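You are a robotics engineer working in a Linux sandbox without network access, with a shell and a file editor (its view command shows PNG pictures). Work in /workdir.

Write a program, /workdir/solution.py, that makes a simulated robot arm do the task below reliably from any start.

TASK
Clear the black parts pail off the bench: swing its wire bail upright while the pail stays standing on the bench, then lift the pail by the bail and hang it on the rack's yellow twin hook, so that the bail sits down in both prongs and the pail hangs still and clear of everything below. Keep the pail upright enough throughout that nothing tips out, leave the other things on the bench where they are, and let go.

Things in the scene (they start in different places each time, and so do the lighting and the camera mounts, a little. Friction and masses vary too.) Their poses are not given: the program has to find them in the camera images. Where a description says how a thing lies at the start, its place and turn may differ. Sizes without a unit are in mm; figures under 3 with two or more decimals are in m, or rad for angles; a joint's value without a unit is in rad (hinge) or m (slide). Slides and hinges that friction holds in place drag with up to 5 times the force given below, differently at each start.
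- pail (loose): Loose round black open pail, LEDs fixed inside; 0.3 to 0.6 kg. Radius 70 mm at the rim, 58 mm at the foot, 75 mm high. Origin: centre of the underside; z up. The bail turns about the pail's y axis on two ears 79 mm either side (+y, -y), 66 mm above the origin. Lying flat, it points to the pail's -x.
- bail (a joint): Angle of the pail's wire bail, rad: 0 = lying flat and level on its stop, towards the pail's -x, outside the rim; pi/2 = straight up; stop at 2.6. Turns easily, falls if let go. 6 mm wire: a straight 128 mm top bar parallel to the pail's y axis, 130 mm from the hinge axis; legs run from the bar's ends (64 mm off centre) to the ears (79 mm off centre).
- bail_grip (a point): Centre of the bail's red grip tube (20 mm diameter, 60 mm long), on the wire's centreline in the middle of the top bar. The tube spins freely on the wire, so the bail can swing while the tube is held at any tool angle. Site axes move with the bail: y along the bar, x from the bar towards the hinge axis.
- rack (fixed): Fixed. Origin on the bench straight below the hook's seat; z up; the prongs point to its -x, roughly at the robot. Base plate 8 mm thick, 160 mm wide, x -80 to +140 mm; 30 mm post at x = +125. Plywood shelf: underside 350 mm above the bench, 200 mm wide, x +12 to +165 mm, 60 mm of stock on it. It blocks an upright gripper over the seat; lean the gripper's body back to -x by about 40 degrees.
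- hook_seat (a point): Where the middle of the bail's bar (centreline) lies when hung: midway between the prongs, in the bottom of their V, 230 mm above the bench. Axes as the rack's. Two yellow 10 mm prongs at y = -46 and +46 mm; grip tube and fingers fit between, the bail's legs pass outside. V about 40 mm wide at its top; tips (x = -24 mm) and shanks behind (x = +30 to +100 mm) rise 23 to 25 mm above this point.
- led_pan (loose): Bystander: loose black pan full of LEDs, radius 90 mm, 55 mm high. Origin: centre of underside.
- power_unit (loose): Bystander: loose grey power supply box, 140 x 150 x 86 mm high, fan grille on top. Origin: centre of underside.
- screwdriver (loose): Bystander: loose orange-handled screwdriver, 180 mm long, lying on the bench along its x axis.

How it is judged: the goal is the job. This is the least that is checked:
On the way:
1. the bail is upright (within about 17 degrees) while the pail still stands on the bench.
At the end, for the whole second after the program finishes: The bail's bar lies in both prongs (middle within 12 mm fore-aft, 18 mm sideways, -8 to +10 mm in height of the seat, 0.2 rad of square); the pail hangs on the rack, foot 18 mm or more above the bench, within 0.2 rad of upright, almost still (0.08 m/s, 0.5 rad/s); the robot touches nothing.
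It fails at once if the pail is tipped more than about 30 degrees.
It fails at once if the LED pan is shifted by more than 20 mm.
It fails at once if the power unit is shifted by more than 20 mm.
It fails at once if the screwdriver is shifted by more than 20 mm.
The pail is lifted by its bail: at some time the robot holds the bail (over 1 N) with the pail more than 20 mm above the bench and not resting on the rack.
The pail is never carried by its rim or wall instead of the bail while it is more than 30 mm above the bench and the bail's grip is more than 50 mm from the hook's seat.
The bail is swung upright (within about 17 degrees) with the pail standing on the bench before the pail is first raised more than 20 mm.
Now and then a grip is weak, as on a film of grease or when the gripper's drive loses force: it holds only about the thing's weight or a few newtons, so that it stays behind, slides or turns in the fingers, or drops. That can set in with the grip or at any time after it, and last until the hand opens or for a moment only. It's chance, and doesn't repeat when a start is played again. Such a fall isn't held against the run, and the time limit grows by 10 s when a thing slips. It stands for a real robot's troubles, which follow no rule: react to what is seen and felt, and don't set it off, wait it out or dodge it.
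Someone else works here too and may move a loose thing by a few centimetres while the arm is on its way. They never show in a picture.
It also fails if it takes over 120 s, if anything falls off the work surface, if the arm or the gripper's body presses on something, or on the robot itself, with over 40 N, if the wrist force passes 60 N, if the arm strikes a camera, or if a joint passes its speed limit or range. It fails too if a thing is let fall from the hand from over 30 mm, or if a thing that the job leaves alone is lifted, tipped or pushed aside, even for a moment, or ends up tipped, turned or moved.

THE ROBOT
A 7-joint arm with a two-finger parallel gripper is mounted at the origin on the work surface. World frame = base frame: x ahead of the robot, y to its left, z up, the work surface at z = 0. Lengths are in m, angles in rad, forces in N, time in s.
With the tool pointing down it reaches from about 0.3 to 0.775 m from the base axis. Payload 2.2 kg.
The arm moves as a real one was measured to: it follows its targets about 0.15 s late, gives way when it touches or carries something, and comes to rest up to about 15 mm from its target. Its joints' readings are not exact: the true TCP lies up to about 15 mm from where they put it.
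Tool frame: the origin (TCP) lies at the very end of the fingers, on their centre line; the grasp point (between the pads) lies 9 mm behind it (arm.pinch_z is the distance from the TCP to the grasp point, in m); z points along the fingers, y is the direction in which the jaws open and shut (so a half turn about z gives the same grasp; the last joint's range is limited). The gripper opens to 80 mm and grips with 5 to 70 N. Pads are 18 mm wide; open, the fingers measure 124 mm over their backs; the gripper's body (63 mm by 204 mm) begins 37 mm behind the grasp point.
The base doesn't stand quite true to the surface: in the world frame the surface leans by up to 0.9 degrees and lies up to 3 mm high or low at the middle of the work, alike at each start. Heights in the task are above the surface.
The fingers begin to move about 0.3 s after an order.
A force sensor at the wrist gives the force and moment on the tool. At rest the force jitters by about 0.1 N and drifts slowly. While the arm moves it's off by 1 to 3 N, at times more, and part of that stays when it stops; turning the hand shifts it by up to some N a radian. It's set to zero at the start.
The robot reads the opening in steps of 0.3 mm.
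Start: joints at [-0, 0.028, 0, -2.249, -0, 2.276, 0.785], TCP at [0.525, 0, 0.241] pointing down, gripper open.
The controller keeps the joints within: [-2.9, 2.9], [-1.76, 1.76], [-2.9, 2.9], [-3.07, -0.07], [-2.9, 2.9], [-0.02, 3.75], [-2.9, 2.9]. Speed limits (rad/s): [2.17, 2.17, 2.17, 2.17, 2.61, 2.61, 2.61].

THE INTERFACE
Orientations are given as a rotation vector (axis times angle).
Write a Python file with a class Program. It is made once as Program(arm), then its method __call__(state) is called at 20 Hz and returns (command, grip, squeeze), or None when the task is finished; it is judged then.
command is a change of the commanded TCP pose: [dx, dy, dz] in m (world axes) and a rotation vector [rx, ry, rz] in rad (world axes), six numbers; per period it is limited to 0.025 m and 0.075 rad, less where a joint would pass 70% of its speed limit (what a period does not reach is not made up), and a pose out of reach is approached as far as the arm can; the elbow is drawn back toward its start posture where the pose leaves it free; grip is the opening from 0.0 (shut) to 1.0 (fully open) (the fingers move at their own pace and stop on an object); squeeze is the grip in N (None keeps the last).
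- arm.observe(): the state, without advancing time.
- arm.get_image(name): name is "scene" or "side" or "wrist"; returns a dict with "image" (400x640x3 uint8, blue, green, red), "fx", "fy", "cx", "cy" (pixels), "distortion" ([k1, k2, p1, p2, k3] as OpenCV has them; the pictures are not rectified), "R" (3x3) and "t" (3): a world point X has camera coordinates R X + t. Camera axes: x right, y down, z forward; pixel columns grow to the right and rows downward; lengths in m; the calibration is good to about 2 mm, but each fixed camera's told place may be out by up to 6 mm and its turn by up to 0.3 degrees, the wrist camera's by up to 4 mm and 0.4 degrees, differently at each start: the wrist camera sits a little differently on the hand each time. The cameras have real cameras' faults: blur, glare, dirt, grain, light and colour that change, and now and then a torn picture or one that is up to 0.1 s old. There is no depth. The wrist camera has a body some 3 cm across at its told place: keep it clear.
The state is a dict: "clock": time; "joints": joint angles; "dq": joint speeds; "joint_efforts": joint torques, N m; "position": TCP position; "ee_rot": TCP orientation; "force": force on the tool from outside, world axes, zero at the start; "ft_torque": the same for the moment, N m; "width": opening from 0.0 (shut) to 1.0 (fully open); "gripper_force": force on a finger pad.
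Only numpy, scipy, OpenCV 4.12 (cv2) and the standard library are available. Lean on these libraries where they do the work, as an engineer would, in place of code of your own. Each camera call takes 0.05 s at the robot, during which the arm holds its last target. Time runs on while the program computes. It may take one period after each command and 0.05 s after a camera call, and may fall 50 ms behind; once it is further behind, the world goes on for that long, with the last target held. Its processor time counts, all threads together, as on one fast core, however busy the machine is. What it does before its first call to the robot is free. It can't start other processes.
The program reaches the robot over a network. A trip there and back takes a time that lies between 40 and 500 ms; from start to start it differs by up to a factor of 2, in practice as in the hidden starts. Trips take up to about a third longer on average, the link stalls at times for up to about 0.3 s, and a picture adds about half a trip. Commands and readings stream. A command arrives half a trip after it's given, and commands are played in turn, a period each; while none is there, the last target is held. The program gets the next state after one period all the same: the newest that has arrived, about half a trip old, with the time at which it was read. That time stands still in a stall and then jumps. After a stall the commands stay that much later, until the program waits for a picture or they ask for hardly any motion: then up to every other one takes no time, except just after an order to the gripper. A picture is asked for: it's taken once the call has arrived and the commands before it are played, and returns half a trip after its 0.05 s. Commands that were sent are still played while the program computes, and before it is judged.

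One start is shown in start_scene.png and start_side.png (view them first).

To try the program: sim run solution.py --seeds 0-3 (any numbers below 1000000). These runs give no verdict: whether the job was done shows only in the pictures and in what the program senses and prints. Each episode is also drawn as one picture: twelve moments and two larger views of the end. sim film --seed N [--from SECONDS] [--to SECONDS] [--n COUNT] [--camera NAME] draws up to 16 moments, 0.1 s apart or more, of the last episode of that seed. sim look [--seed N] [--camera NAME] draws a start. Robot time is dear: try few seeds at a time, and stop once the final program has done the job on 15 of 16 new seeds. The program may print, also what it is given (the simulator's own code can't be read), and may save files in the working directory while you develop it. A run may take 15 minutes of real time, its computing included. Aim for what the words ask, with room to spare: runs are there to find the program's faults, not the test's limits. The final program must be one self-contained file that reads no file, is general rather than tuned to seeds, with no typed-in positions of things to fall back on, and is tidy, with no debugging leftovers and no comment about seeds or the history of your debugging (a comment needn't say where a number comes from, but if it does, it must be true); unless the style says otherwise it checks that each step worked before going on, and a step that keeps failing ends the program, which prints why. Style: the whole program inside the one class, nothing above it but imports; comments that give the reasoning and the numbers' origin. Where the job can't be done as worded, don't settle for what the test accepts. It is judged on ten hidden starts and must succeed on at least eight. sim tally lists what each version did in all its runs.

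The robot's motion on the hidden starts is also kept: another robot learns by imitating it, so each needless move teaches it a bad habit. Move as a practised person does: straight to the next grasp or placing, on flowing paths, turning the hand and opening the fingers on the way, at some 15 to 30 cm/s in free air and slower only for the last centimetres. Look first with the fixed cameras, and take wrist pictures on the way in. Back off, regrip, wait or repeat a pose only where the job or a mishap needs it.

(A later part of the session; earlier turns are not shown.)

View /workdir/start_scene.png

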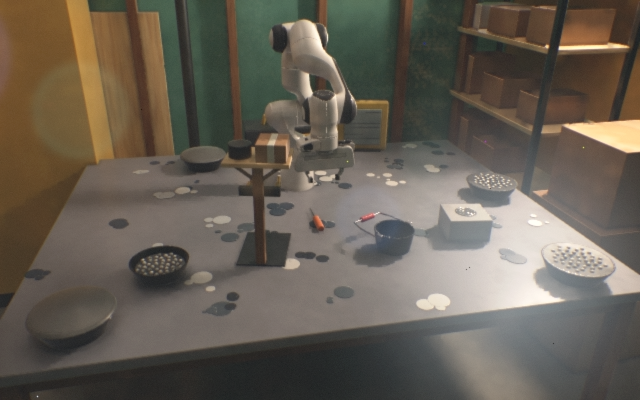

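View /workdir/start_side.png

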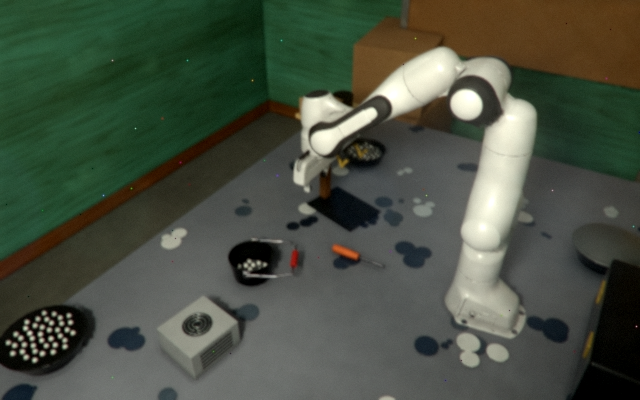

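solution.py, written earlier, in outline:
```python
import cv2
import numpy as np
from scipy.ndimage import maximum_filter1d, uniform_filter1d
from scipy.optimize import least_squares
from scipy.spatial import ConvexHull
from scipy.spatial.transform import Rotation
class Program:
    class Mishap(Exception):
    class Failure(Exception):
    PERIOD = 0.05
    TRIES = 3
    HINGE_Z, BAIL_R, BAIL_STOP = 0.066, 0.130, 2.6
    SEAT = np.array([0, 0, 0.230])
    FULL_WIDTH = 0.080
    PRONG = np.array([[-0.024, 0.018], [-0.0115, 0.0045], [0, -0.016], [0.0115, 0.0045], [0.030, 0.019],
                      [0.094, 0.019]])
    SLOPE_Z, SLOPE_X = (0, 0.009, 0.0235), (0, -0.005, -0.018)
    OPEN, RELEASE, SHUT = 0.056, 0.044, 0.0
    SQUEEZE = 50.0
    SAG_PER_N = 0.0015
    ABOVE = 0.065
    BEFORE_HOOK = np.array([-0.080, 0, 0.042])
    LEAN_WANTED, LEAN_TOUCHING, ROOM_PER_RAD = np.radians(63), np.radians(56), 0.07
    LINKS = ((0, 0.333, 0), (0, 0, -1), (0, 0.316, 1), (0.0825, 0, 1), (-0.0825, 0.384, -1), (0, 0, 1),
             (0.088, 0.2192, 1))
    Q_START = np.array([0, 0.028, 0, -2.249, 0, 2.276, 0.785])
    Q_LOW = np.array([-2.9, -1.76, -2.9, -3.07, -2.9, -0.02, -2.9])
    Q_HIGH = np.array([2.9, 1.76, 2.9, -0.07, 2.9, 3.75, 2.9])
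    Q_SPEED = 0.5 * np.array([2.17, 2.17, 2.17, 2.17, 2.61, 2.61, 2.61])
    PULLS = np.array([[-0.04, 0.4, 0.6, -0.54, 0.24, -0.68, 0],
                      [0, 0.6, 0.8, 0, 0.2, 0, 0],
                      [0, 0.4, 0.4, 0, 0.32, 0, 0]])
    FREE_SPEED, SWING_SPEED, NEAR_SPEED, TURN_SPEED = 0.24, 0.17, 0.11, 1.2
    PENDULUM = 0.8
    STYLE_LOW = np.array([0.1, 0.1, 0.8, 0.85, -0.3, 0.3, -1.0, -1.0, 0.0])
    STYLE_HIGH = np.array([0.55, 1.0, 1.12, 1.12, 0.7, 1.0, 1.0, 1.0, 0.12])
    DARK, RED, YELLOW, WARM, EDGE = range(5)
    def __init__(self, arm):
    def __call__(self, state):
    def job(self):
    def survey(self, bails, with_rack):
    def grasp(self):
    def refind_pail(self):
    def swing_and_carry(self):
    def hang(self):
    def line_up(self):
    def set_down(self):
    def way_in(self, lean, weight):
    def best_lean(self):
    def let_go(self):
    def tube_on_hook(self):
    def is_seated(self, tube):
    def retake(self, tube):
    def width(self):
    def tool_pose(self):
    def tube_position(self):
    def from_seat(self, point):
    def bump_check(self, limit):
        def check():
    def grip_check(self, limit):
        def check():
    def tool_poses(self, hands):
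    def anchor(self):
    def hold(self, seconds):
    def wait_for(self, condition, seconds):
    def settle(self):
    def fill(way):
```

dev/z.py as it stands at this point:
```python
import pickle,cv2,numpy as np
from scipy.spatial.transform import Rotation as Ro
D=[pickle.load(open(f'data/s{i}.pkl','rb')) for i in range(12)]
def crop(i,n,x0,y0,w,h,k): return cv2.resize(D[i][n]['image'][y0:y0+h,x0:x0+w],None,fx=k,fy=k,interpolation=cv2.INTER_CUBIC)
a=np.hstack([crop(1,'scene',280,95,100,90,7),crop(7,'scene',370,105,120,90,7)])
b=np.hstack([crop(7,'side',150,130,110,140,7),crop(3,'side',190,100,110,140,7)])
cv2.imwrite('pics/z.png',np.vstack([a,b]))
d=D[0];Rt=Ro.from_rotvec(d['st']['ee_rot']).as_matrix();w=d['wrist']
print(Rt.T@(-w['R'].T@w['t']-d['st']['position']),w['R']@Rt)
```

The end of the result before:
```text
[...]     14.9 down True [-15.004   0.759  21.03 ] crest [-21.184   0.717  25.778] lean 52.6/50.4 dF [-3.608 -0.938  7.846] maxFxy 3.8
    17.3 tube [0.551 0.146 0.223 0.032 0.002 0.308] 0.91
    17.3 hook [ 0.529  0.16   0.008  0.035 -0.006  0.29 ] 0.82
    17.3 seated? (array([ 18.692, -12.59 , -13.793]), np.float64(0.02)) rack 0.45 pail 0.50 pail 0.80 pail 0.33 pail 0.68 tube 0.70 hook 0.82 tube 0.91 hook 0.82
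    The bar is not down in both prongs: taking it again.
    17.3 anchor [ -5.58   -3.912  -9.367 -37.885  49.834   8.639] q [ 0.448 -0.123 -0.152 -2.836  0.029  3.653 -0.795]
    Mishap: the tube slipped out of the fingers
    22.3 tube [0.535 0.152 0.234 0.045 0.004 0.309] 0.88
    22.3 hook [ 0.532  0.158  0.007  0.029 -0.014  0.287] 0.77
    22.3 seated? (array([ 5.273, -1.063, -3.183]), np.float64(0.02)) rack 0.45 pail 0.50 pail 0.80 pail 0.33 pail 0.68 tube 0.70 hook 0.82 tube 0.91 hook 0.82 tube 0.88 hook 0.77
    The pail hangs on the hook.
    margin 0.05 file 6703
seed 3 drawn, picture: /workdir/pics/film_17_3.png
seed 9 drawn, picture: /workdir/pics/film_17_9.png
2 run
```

```bash
cd /workdir; cat > dev/show.py <<'E'
import pickle,cv2,numpy as np,sys
sys.path.insert(0,'/workdir')
from solution import *
class A: pinch_z=.0088
P=Program(A);ims=[]
for a in sys.argv[1:]:
    f,ks=a.split(':');log,pics=pickle.load(open(f'data/run_{f}.pkl','rb'))
    for k in ks.split(','):
        n,v,st,e=pics[int(k)];v['hidden']=np.zeros((400,640),np.uint8);im=cv2.resize(v['image'],None,fx=2,fy=2,interpolation=cv2.INTER_CUBIC)
        for name,m,pose,q in e['fits']:
            for u in P.project(v,P.place(pose,P.outline(v,m,pose)[:,:3])): cv2.circle(im,tuple(np.round(u*2+.5).astype(int).tolist()),1,(0,255,0),-1)
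        cv2.putText(im,a[:6]+' '+k+' '+' '.join('%s %.2f'%(x[0],x[3]) for x in e['fits']),(330,30),0,.7,(255,255,255),2)
        ims.append(im[:720,320:1280] )
while len(ims)%2: ims.append(0*ims[0])
cv2.imwrite('pics/z.png',np.vstack([np.hstack(ims[i:i+2]) for i in range(0,len(ims),2)]))
E
python3 dev/show.py 6702:-2,-1 6703:4,-2
```

View /workdir/pics/z.png

View /workdir/pics/film_17_9.png

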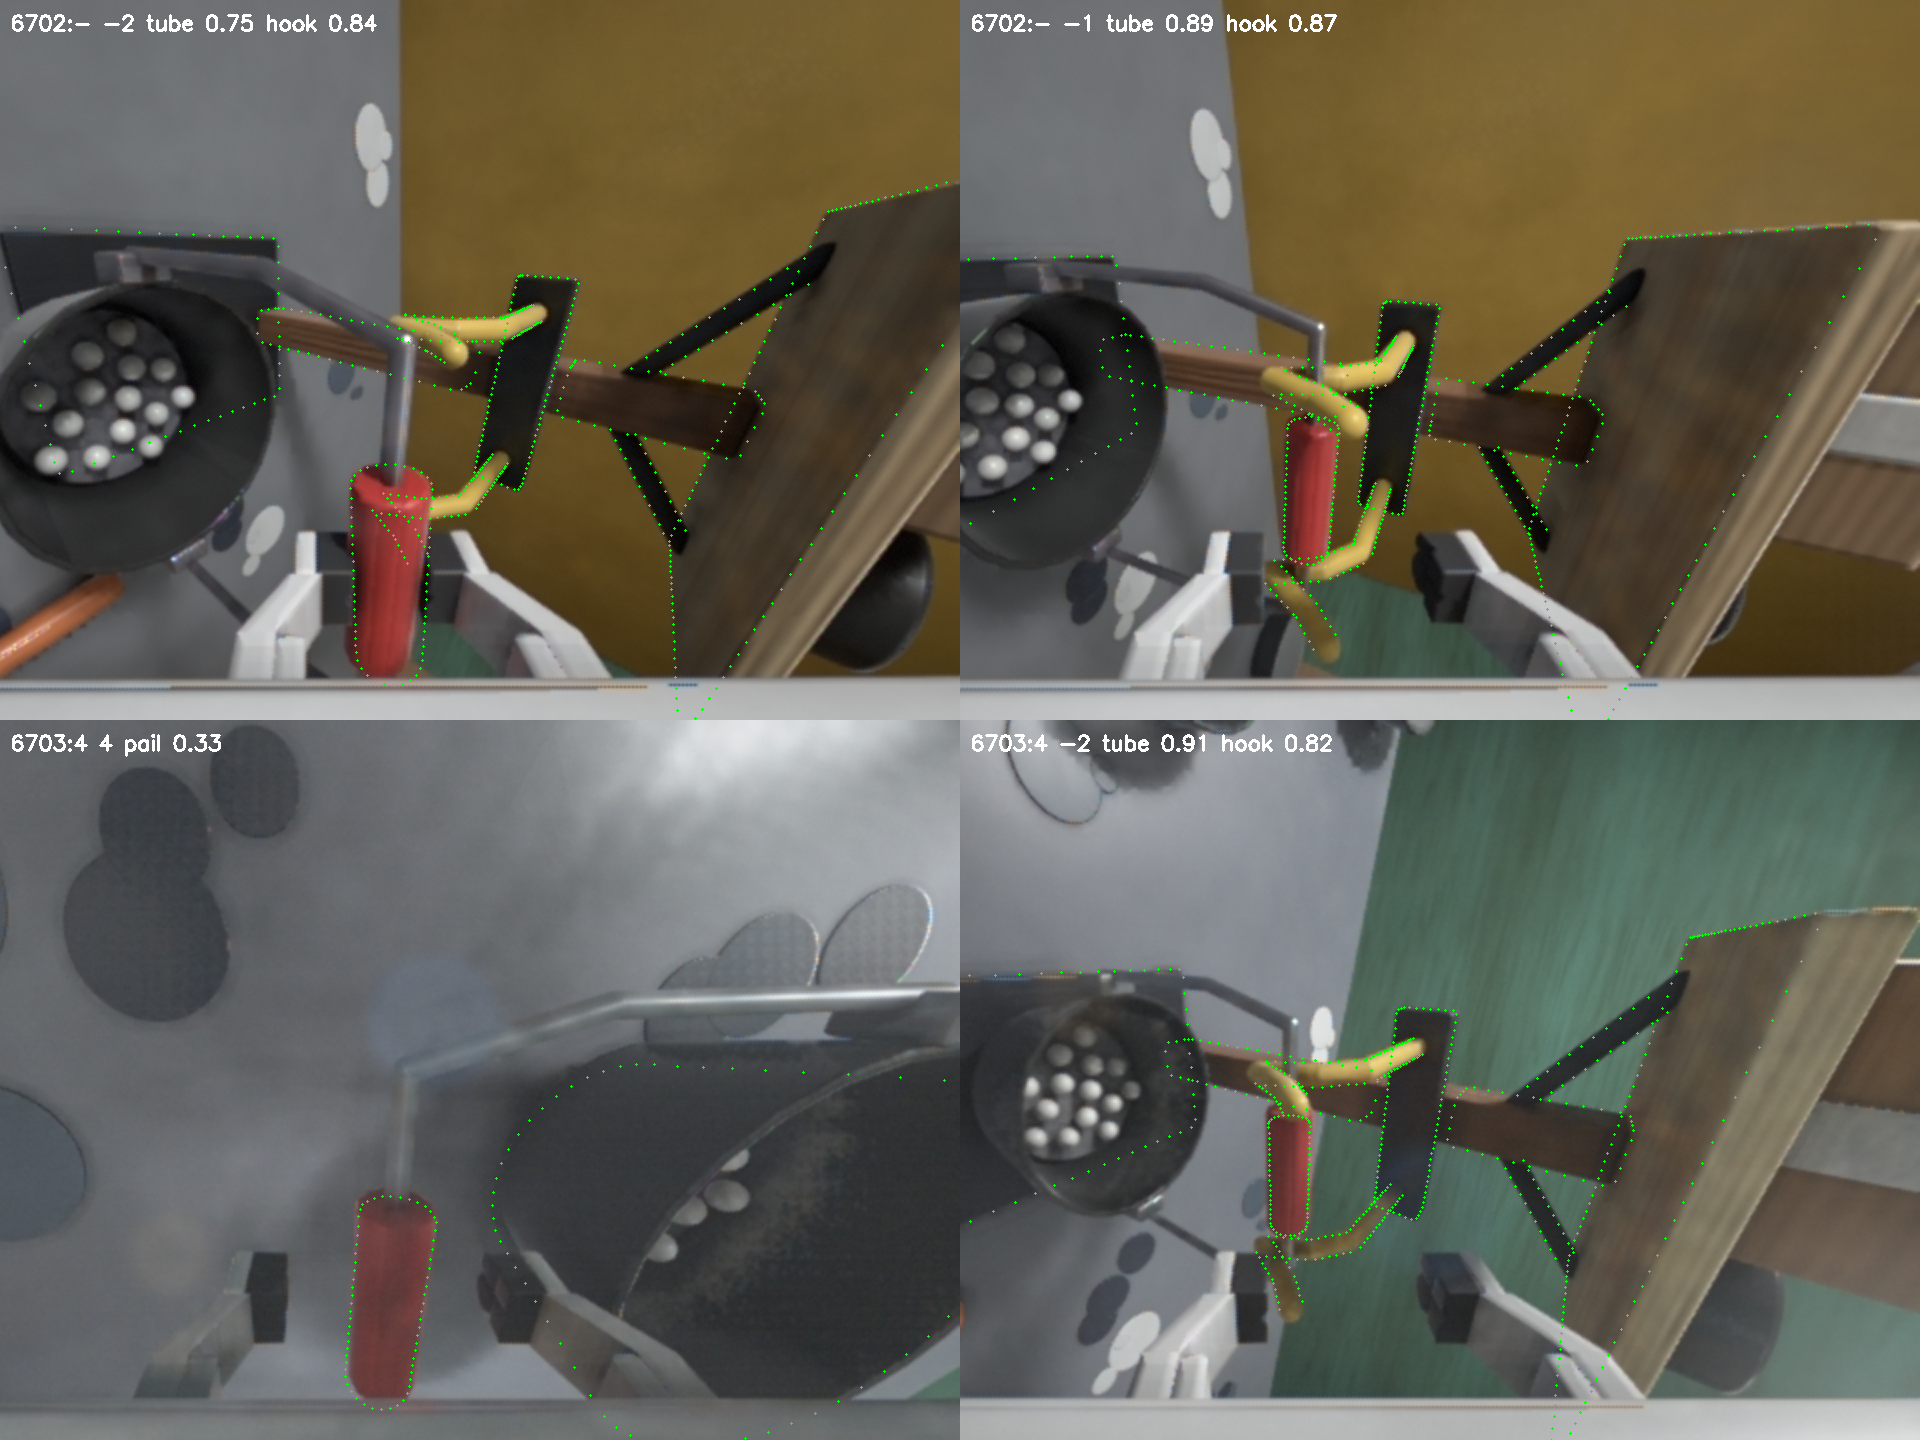

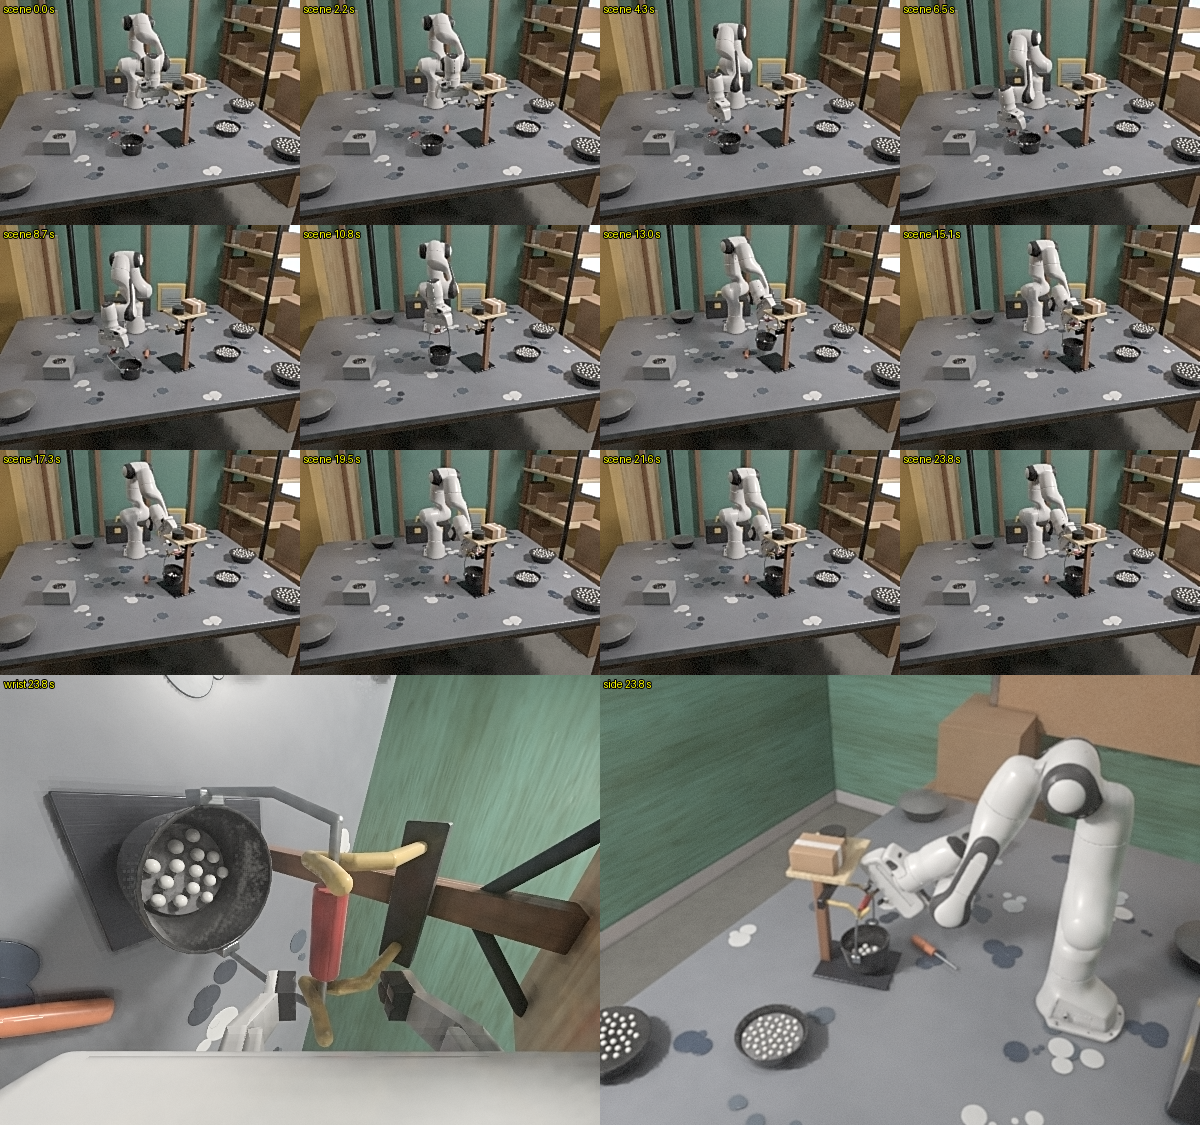

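```bash
cd /workdir; cat > dev/tr.py <<'E'
import pickle,numpy as np,sys
sys.path.insert(0,'/workdir')
from solution import *
np.set_printoptions(precision=1,suppress=True,linewidth=220,floatmode='fixed')
class A: pinch_z=.0088
P=Program(A)
for f in sys.argv[1:]:
    log,pics=pickle.load(open(f'data/run_{f}.pkl','rb'))
    k=[i for i,p in enumerate(pics) if any(x[0]=='hook' for x in p[3]['fits'])][0];P.rack=pics[k][3]['fits'][-1][2];t0=pics[k][2]['clock'];held=pics[k+1][3]['held']
    for st,p,R,g,tag,h in [l for l in log if t0-.01<l[0]['clock']<t0+4.2][::2]:
        Rm=Rotation.from_rotvec(st['ee_rot']).as_matrix()
        print('%.2f'%st['clock'],'plan',P.from_seat(h[:3])*1e3,'cmd',P.from_seat(p+R@held)*1e3,'%.1f'%np.degrees(np.arccos(-R[2,2])),'is',P.from_seat(st['position']+Rm@held)*1e3,'%.1f'%np.degrees(np.arccos(-Rm[2,2])),'F',Rotation.from_rotvec(P.rack[3:]).inv().apply(st['force']),'%.0f'%(st['width']*80),'%.2f'%st['joints'][5])
E
python3 dev/tr.py 6702 6703
```

```text
12.57 plan [-72.4  -2.2  38.0] cmd [-69.1  -3.0  38.2] 53.9 is [-76.5  -6.0  27.1] 50.9 F [-0.5 -0.0 -6.6] 19 3.31
12.71 plan [-70.7  -2.0  38.1] cmd [-66.9  -2.3  39.8] 54.8 is [-76.5  -6.0  27.1] 50.9 F [-0.6 -0.1 -6.7] 19 3.31
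12.81 plan [-66.9  -1.7  38.2] cmd [-62.3  -1.2  42.0] 56.6 is [-76.5  -6.0  27.1] 50.9 F [-0.4 -0.1 -6.6] 19 3.31
12.90 plan [-60.9  -1.3  38.4] cmd [-55.5   0.1  44.5] 59.0 is [-76.5  -6.0  27.1] 50.9 F [-0.1 -0.0 -6.7] 19 3.31
12.97 plan [-52.6  -0.9  38.5] cmd [-46.5   1.3  46.6] 61.4 is [-76.5  -6.0  27.1] 50.9 F [ 0.1 -0.1 -6.6] 19 3.31
13.07 plan [-42.6  -0.5  38.0] cmd [-36.0   2.3  47.7] 63.6 is [-76.4  -5.8  27.1] 50.9 F [ 0.1 -0.3 -6.8] 19 3.31
13.20 plan [-32.7  -0.1  35.9] cmd [-25.8   2.8  46.2] 65.2 is [-74.8  -5.2  28.9] 51.4 F [-0.3 -0.0 -7.0] 19 3.32
13.32 plan [-23.8  -0.0  31.9] cmd [-16.9   2.9  42.2] 65.8 is [-72.0  -4.9  31.6] 52.3 F [-0.6 -0.9 -6.2] 19 3.33
13.41 plan [-15.8  -0.0  26.1] cmd [-9.0  3.0 36.4] 65.9 is [-69.0  -3.9  33.5] 53.3 F [-0.7 -0.7 -6.4] 19 3.35
13.50 plan [-9.6 -0.0 18.4] cmd [-2.7  3.0 28.7] 65.9 is [-64.1  -2.4  35.7] 54.9 F [-0.8  0.8 -6.7] 19 3.38
13.61 plan [-5.3 -0.0  9.6] cmd [ 1.6  3.0 19.9] 65.9 is [-55.2  -0.9  38.5] 57.2 F [-1.2 -0.4 -7.3] 19 3.41
13.67 plan [-2.3 -0.0  1.9] cmd [ 4.5  3.0 12.2] 65.9 is [-49.2  -0.5  39.5] 58.4 F [-0.9 -0.5 -6.1] 19 3.43
13.75 plan [-0.6 -0.0 -3.8] cmd [6.3 3.0 6.5] 65.9 is [-40.3  -0.5  39.4] 60.1 F [-0.5 -0.7 -5.1] 19 3.45
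13.83 plan [-0.0 -0.0 -7.8] cmd [6.9 3.0 2.5] 65.9 is [-31.6  -0.8  36.9] 61.3 F [ 0.6 -0.1 -6.0] 19 3.47
14.02 plan [-0.0  0.0 -9.8] cmd [6.9 3.0 0.5] 65.9 is [-15.6  -1.8  26.2] 62.7 F [-0.0 -0.0 -5.8] 19 3.49
14.11 plan [ -0.0   0.0 -10.1] cmd [6.9 3.0 0.2] 65.9 is [-9.6 -1.9 19.0] 63.0 F [-0.1  0.1 -6.3] 19 3.51
14.21 plan [ -0.0   0.0 -10.1] cmd [6.9 3.0 0.2] 65.9 is [-5.2 -1.8 10.3] 63.0 F [ 1.2 -0.1 -6.6] 19 3.52
14.32 plan [ -0.0   0.0 -10.1] cmd [6.9 3.0 0.2] 65.9 is [-1.1 -1.7  3.6] 63.3 F [ 1.4  0.0 -5.7] 19 3.53
14.43 plan [ -0.0   0.0 -10.1] cmd [6.9 3.0 0.2] 65.9 is [ 1.4 -1.4 -0.9] 63.6 F [-2.3 -1.1 -2.6] 19 3.54
14.52 plan [ -0.0   0.0 -10.1] cmd [6.9 3.0 0.2] 65.9 is [ 1.4 -0.6 -1.4] 64.0 F [-6.4 -2.9  1.9] 19 3.55
14.62 plan [ -0.0   0.0 -10.1] cmd [6.9 3.0 0.2] 65.9 is [ 1.3 -0.2 -1.5] 64.3 F [-7.5 -3.5  3.2] 19 3.56
14.72 plan [ -0.0   0.0 -10.1] cmd [6.9 3.0 0.2] 65.9 is [ 1.3  0.0 -1.5] 64.4 F [-6.4 -2.6  2.2] 19 3.56
14.78 plan [ -0.0   0.0 -10.1] cmd [6.9 3.0 0.2] 65.9 is [ 1.3  0.1 -1.5] 64.4 F [-5.8 -2.3  1.8] 19 3.56
14.88 plan [ -0.0   0.0 -10.1] cmd [6.9 3.0 0.2] 65.9 is [ 1.3  0.1 -1.5] 64.4 F [-5.3 -2.3  2.0] 19 3.56
14.93 plan [ -0.0   0.0 -10.1] cmd [6.9 3.0 0.2] 65.9 is [ 1.3  0.1 -1.5] 64.4 F [-4.7 -2.1  2.0] 19 3.56
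14.93 plan [ -0.0   0.0 -10.1] cmd [6.9 3.0 0.2] 65.9 is [ 1.3  0.1 -1.5] 64.4 F [-4.7 -2.1  2.0] 19 3.56
15.18 plan [ -0.0   0.0 -10.1] cmd [6.9 3.0 0.2] 65.9 is [ 1.3  0.2 -1.5] 64.4 F [-3.7 -1.9  2.2] 19 3.56
15.28 plan [ -0.0   0.0 -10.1] cmd [6.9 3.0 0.2] 65.9 is [ 1.3  0.2 -1.5] 64.4 F [-3.8 -1.9  2.2] 19 3.56
15.38 plan [ -0.0   0.0 -10.1] cmd [6.9 3.0 0.2] 65.9 is [ 1.3  0.3 -1.5] 64.4 F [-4.3 -2.2  2.3] 19 3.56
15.47 plan [ -0.0   0.0 -10.1] cmd [6.9 3.0 0.2] 65.9 is [ 1.7  1.2 -1.5] 64.4 F [-0.1  0.1 -0.4] 27 3.56
15.57 plan [ -0.3   0.0 -10.0] cmd [6.6 3.0 0.3] 65.9 is [ 2.4  2.0 -1.5] 64.4 F [ 0.0 -0.1 -0.5] 36 3.56
15.72 plan [-3.2  0.0 -8.5] cmd [3.7 3.0 1.8] 65.9 is [ 2.7  1.9 -1.8] 64.5 F [ 0.1 -0.1 -0.3] 44 3.56
15.81 plan [-9.8  0.1 -5.2] cmd [-2.9  3.1  5.1] 65.9 is [ 2.7  1.9 -2.0] 64.5 F [ 0.1 -0.0 -0.3] 44 3.56
15.88 plan [-20.0   0.2   0.0] cmd [-13.2   3.2  10.3] 65.9 is [ 2.7  1.9 -2.1] 64.5 F [ 0.0 -0.1 -0.3] 44 3.56
15.97 plan [-31.8   0.3   6.0] cmd [-25.0   3.3  16.3] 65.9 is [ 2.7  2.0 -2.2] 64.5 F [ 0.0 -0.1 -0.2] 44 3.56
16.07 plan [-41.3   0.4  10.8] cmd [-34.4   3.4  21.1] 65.9 is [ 2.6  2.0 -2.2] 64.5 F [-0.1 -0.1 -0.4] 44 3.56
16.21 plan [-46.9   0.5  13.6] cmd [-40.0   3.5  23.9] 65.9 is [ 2.6  2.1 -2.4] 64.4 F [ 0.1 -0.1 -0.2] 44 3.56
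16.30 plan [-48.9   0.5  14.6] cmd [-42.0   3.5  24.9] 65.9 is [ 2.6  2.1 -2.5] 64.4 F [ 0.0 -0.1 -0.1] 44 3.56
16.39 plan [-49.1   0.5  14.7] cmd [-42.2   3.5  25.0] 65.9 is [ 2.5  2.2 -2.4] 64.4 F [-0.0 -0.4 -0.4] 44 3.56
16.49 plan [-49.1   0.5  14.7] cmd [-42.2   3.5  25.0] 65.9 is [ 1.4  3.5 -0.2] 64.6 F [ 0.7 -0.2 -0.9] 44 3.56
16.62 plan [-49.1   0.5  14.7] cmd [-42.2   3.5  25.0] 65.9 is [-6.6  5.9  6.4] 65.1 F [ 0.5  0.2 -0.0] 44 3.56
12.96 plan [-79.4  11.4  33.3] cmd [-75.3  10.2  35.0] 50.4 is [-78.7   4.7  25.6] 46.9 F [-0.6  0.0 -5.8] 19 3.56
13.08 plan [-77.8  10.9  33.5] cmd [-73.9  10.6  36.4] 50.7 is [-78.7   4.7  25.6] 46.9 F [-0.7  0.0 -5.8] 19 3.56
13.19 plan [-74.2   9.7  34.1] cmd [-70.5  10.8  38.5] 51.3 is [-78.7   4.7  25.6] 46.9 F [-0.6 -0.1 -5.8] 19 3.56
13.28 plan [-68.5   7.8  35.1] cmd [-65.0  10.3  41.0] 51.9 is [-78.7   4.7  25.6] 46.9 F [-0.2 -0.1 -5.8] 19 3.56
13.38 plan [-60.8   5.6  36.1] cmd [-57.4   9.4  43.6] 52.6 is [-78.6   4.8  25.7] 46.9 F [-0.2 -0.1 -6.1] 19 3.56
13.48 plan [-51.0   3.3  37.1] cmd [-47.8   8.1  45.7] 53.2 is [-78.3   5.2  26.5] 47.1 F [-0.1  0.3 -6.2] 19 3.56
13.57 plan [-40.9   1.6  37.1] cmd [-37.7   6.7  46.0] 53.6 is [-77.9   5.8  27.5] 47.4 F [-0.1  0.2 -6.2] 19 3.57
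13.62 plan [-31.9   0.5  34.8] cmd [-28.8   5.6  43.7] 53.7 is [-77.4   6.2  28.4] 47.6 F [-0.2  0.4 -6.1] 19 3.57
13.77 plan [-24.4   0.0  30.3] cmd [-21.2   5.2  39.2] 53.8 is [-73.6   6.1  31.9] 48.4 F [-0.8  0.3 -6.3] 19 3.58
13.89 plan [-18.9  -0.0  24.6] cmd [-15.7   5.2  33.5] 53.8 is [-65.8   4.7  36.0] 49.2 F [-1.4 -0.1 -5.5] 19 3.59
13.97 plan [-15.5  -0.0  18.9] cmd [-12.4   5.2  27.8] 53.8 is [-59.0   3.8  38.2] 49.6 F [-0.5 -0.1 -5.3] 19 3.59
14.07 plan [-13.9  -0.0  14.0] cmd [-10.8   5.2  22.9] 53.8 is [-49.8   3.1  39.4] 50.0 F [-0.9  0.4 -5.2] 19 3.59
14.16 plan [-13.2  -0.0  11.0] cmd [-10.0   5.2  19.9] 53.8 is [-42.1   2.8  38.6] 50.2 F [-0.2  0.1 -5.4] 19 3.59
14.29 plan [-13.1  -0.0   9.8] cmd [-9.9  5.2 18.8] 53.8 is [-31.6   2.2  33.5] 50.2 F [ 0.0  0.2 -5.7] 19 3.60
14.36 plan [-13.1  -0.0   9.7] cmd [-9.9  5.2 18.7] 53.8 is [-27.4   1.6  29.5] 50.2 F [ 1.1  0.2 -5.6] 19 3.61
14.47 plan [-13.1  -0.0   9.7] cmd [-9.9  5.2 18.7] 53.8 is [-21.2   0.7  25.8] 50.9 F [ 1.7  0.4 -1.6] 19 3.64
14.58 plan [-13.1  -0.0   9.7] cmd [-9.9  5.2 18.7] 53.8 is [-16.8   0.9  22.7] 51.6 F [-1.9  0.3  1.3] 19 3.67
14.68 plan [-13.1  -0.0   9.7] cmd [-9.9  5.2 18.7] 53.8 is [-15.6   0.7  21.6] 52.3 F [-3.8  0.3  2.1] 19 3.69
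14.76 plan [-13.1  -0.0   9.7] cmd [-9.9  5.2 18.7] 53.8 is [-15.2   0.7  21.2] 52.5 F [-3.9  0.3  2.0] 19 3.70
14.88 plan [-13.1  -0.0   9.7] cmd [-9.9  5.2 18.7] 53.8 is [-15.0   0.7  21.0] 52.6 F [-4.1  0.3  2.0] 19 3.70
14.97 plan [-13.1  -0.0   9.7] cmd [-9.9  5.2 18.7] 53.8 is [-15.0   0.8  21.0] 52.6 F [-4.1  0.4  1.9] 19 3.70
15.08 plan [-13.1  -0.0   9.7] cmd [-9.9  5.2 18.7] 53.8 is [-15.0   0.9  21.0] 52.6 F [-4.1  0.4  1.8] 19 3.70
15.17 plan [-13.1  -0.0   9.7] cmd [-9.9  5.2 18.7] 53.8 is [-14.9   0.9  21.0] 52.6 F [-3.9  0.3  1.9] 19 3.70
15.29 plan [-13.1  -0.0   9.7] cmd [-9.9  5.2 18.7] 53.8 is [-14.9   1.0  21.0] 52.6 F [-3.9  0.4  1.5] 19 3.70
15.38 plan [-13.1  -0.0   9.7] cmd [-9.9  5.2 18.7] 53.8 is [-14.9   1.0  21.0] 52.6 F [-3.7  0.2  1.2] 19 3.70
15.48 plan [-13.1  -0.0   9.7] cmd [-9.9  5.2 18.7] 53.8 is [-14.9   1.1  20.9] 52.6 F [-3.7  0.2  1.1] 19 3.70
15.57 plan [-13.1  -0.0   9.7] cmd [-9.9  5.2 18.7] 53.8 is [-14.9   1.1  20.9] 52.7 F [-4.2  0.2  1.4] 20 3.70
15.68 plan [-13.1  -0.0   9.7] cmd [-9.9  5.2 18.7] 53.8 is [-14.9   1.2  20.7] 52.6 F [-6.2  0.3  1.7] 28 3.70
15.78 plan [-13.3   0.0  10.0] cmd [-10.2   5.2  18.9] 53.8 is [-14.9   1.2  20.6] 52.6 F [-5.9  0.3  1.8] 38 3.70
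15.87 plan [-15.8   0.1  12.0] cmd [-12.6   5.2  21.0] 53.8 is [-14.9   1.3  20.5] 52.6 F [-5.5  0.2  1.8] 43 3.70
15.99 plan [-21.4   0.2  16.9] cmd [-18.3   5.4  25.8] 53.8 is [-14.9   1.3  20.5] 52.6 F [-4.9  0.3  1.6] 44 3.70
16.02 plan [-30.2   0.5  24.3] cmd [-27.0   5.6  33.2] 53.8 is [-14.9   1.3  20.4] 52.6 F [-4.8  0.4  1.7] 44 3.70
16.18 plan [-40.3   0.7  32.9] cmd [-37.1   5.9  41.8] 53.8 is [-14.9   1.4  20.3] 52.6 F [-4.3  0.3  1.4] 44 3.70
16.28 plan [-48.3   0.9  39.7] cmd [-45.2   6.1  48.7] 53.8 is [-14.9   1.5  20.3] 52.6 F [-3.9  0.2  1.1] 44 3.70
16.38 plan [-53.1   1.1  43.8] cmd [-50.0   6.2  52.7] 53.8 is [-15.0   1.5  20.2] 52.6 F [-3.6  0.3  1.0] 44 3.70
16.42 plan [-54.8   1.1  45.3] cmd [-51.7   6.3  54.2] 53.8 is [-15.0   1.5  20.3] 52.6 F [-3.1  0.3  0.0] 44 3.70
16.59 plan [-55.0   1.1  45.4] cmd [-51.8   6.3  54.3] 53.8 is [-17.4   2.0  25.7] 53.1 F [ 0.7  0.2 -1.0] 44 3.70
16.68 plan [-55.0   1.1  45.4] cmd [-51.8   6.3  54.3] 53.8 is [-23.1   2.3  33.5] 53.7 F [ 0.5  0.3 -1.0] 44 3.70
16.79 plan [-55.0   1.1  45.4] cmd [-50.0   3.9  56.9] 53.8 is [-32.6   2.9  43.6] 54.3 F [-0.8 -0.0  0.6] 44 3.70
```

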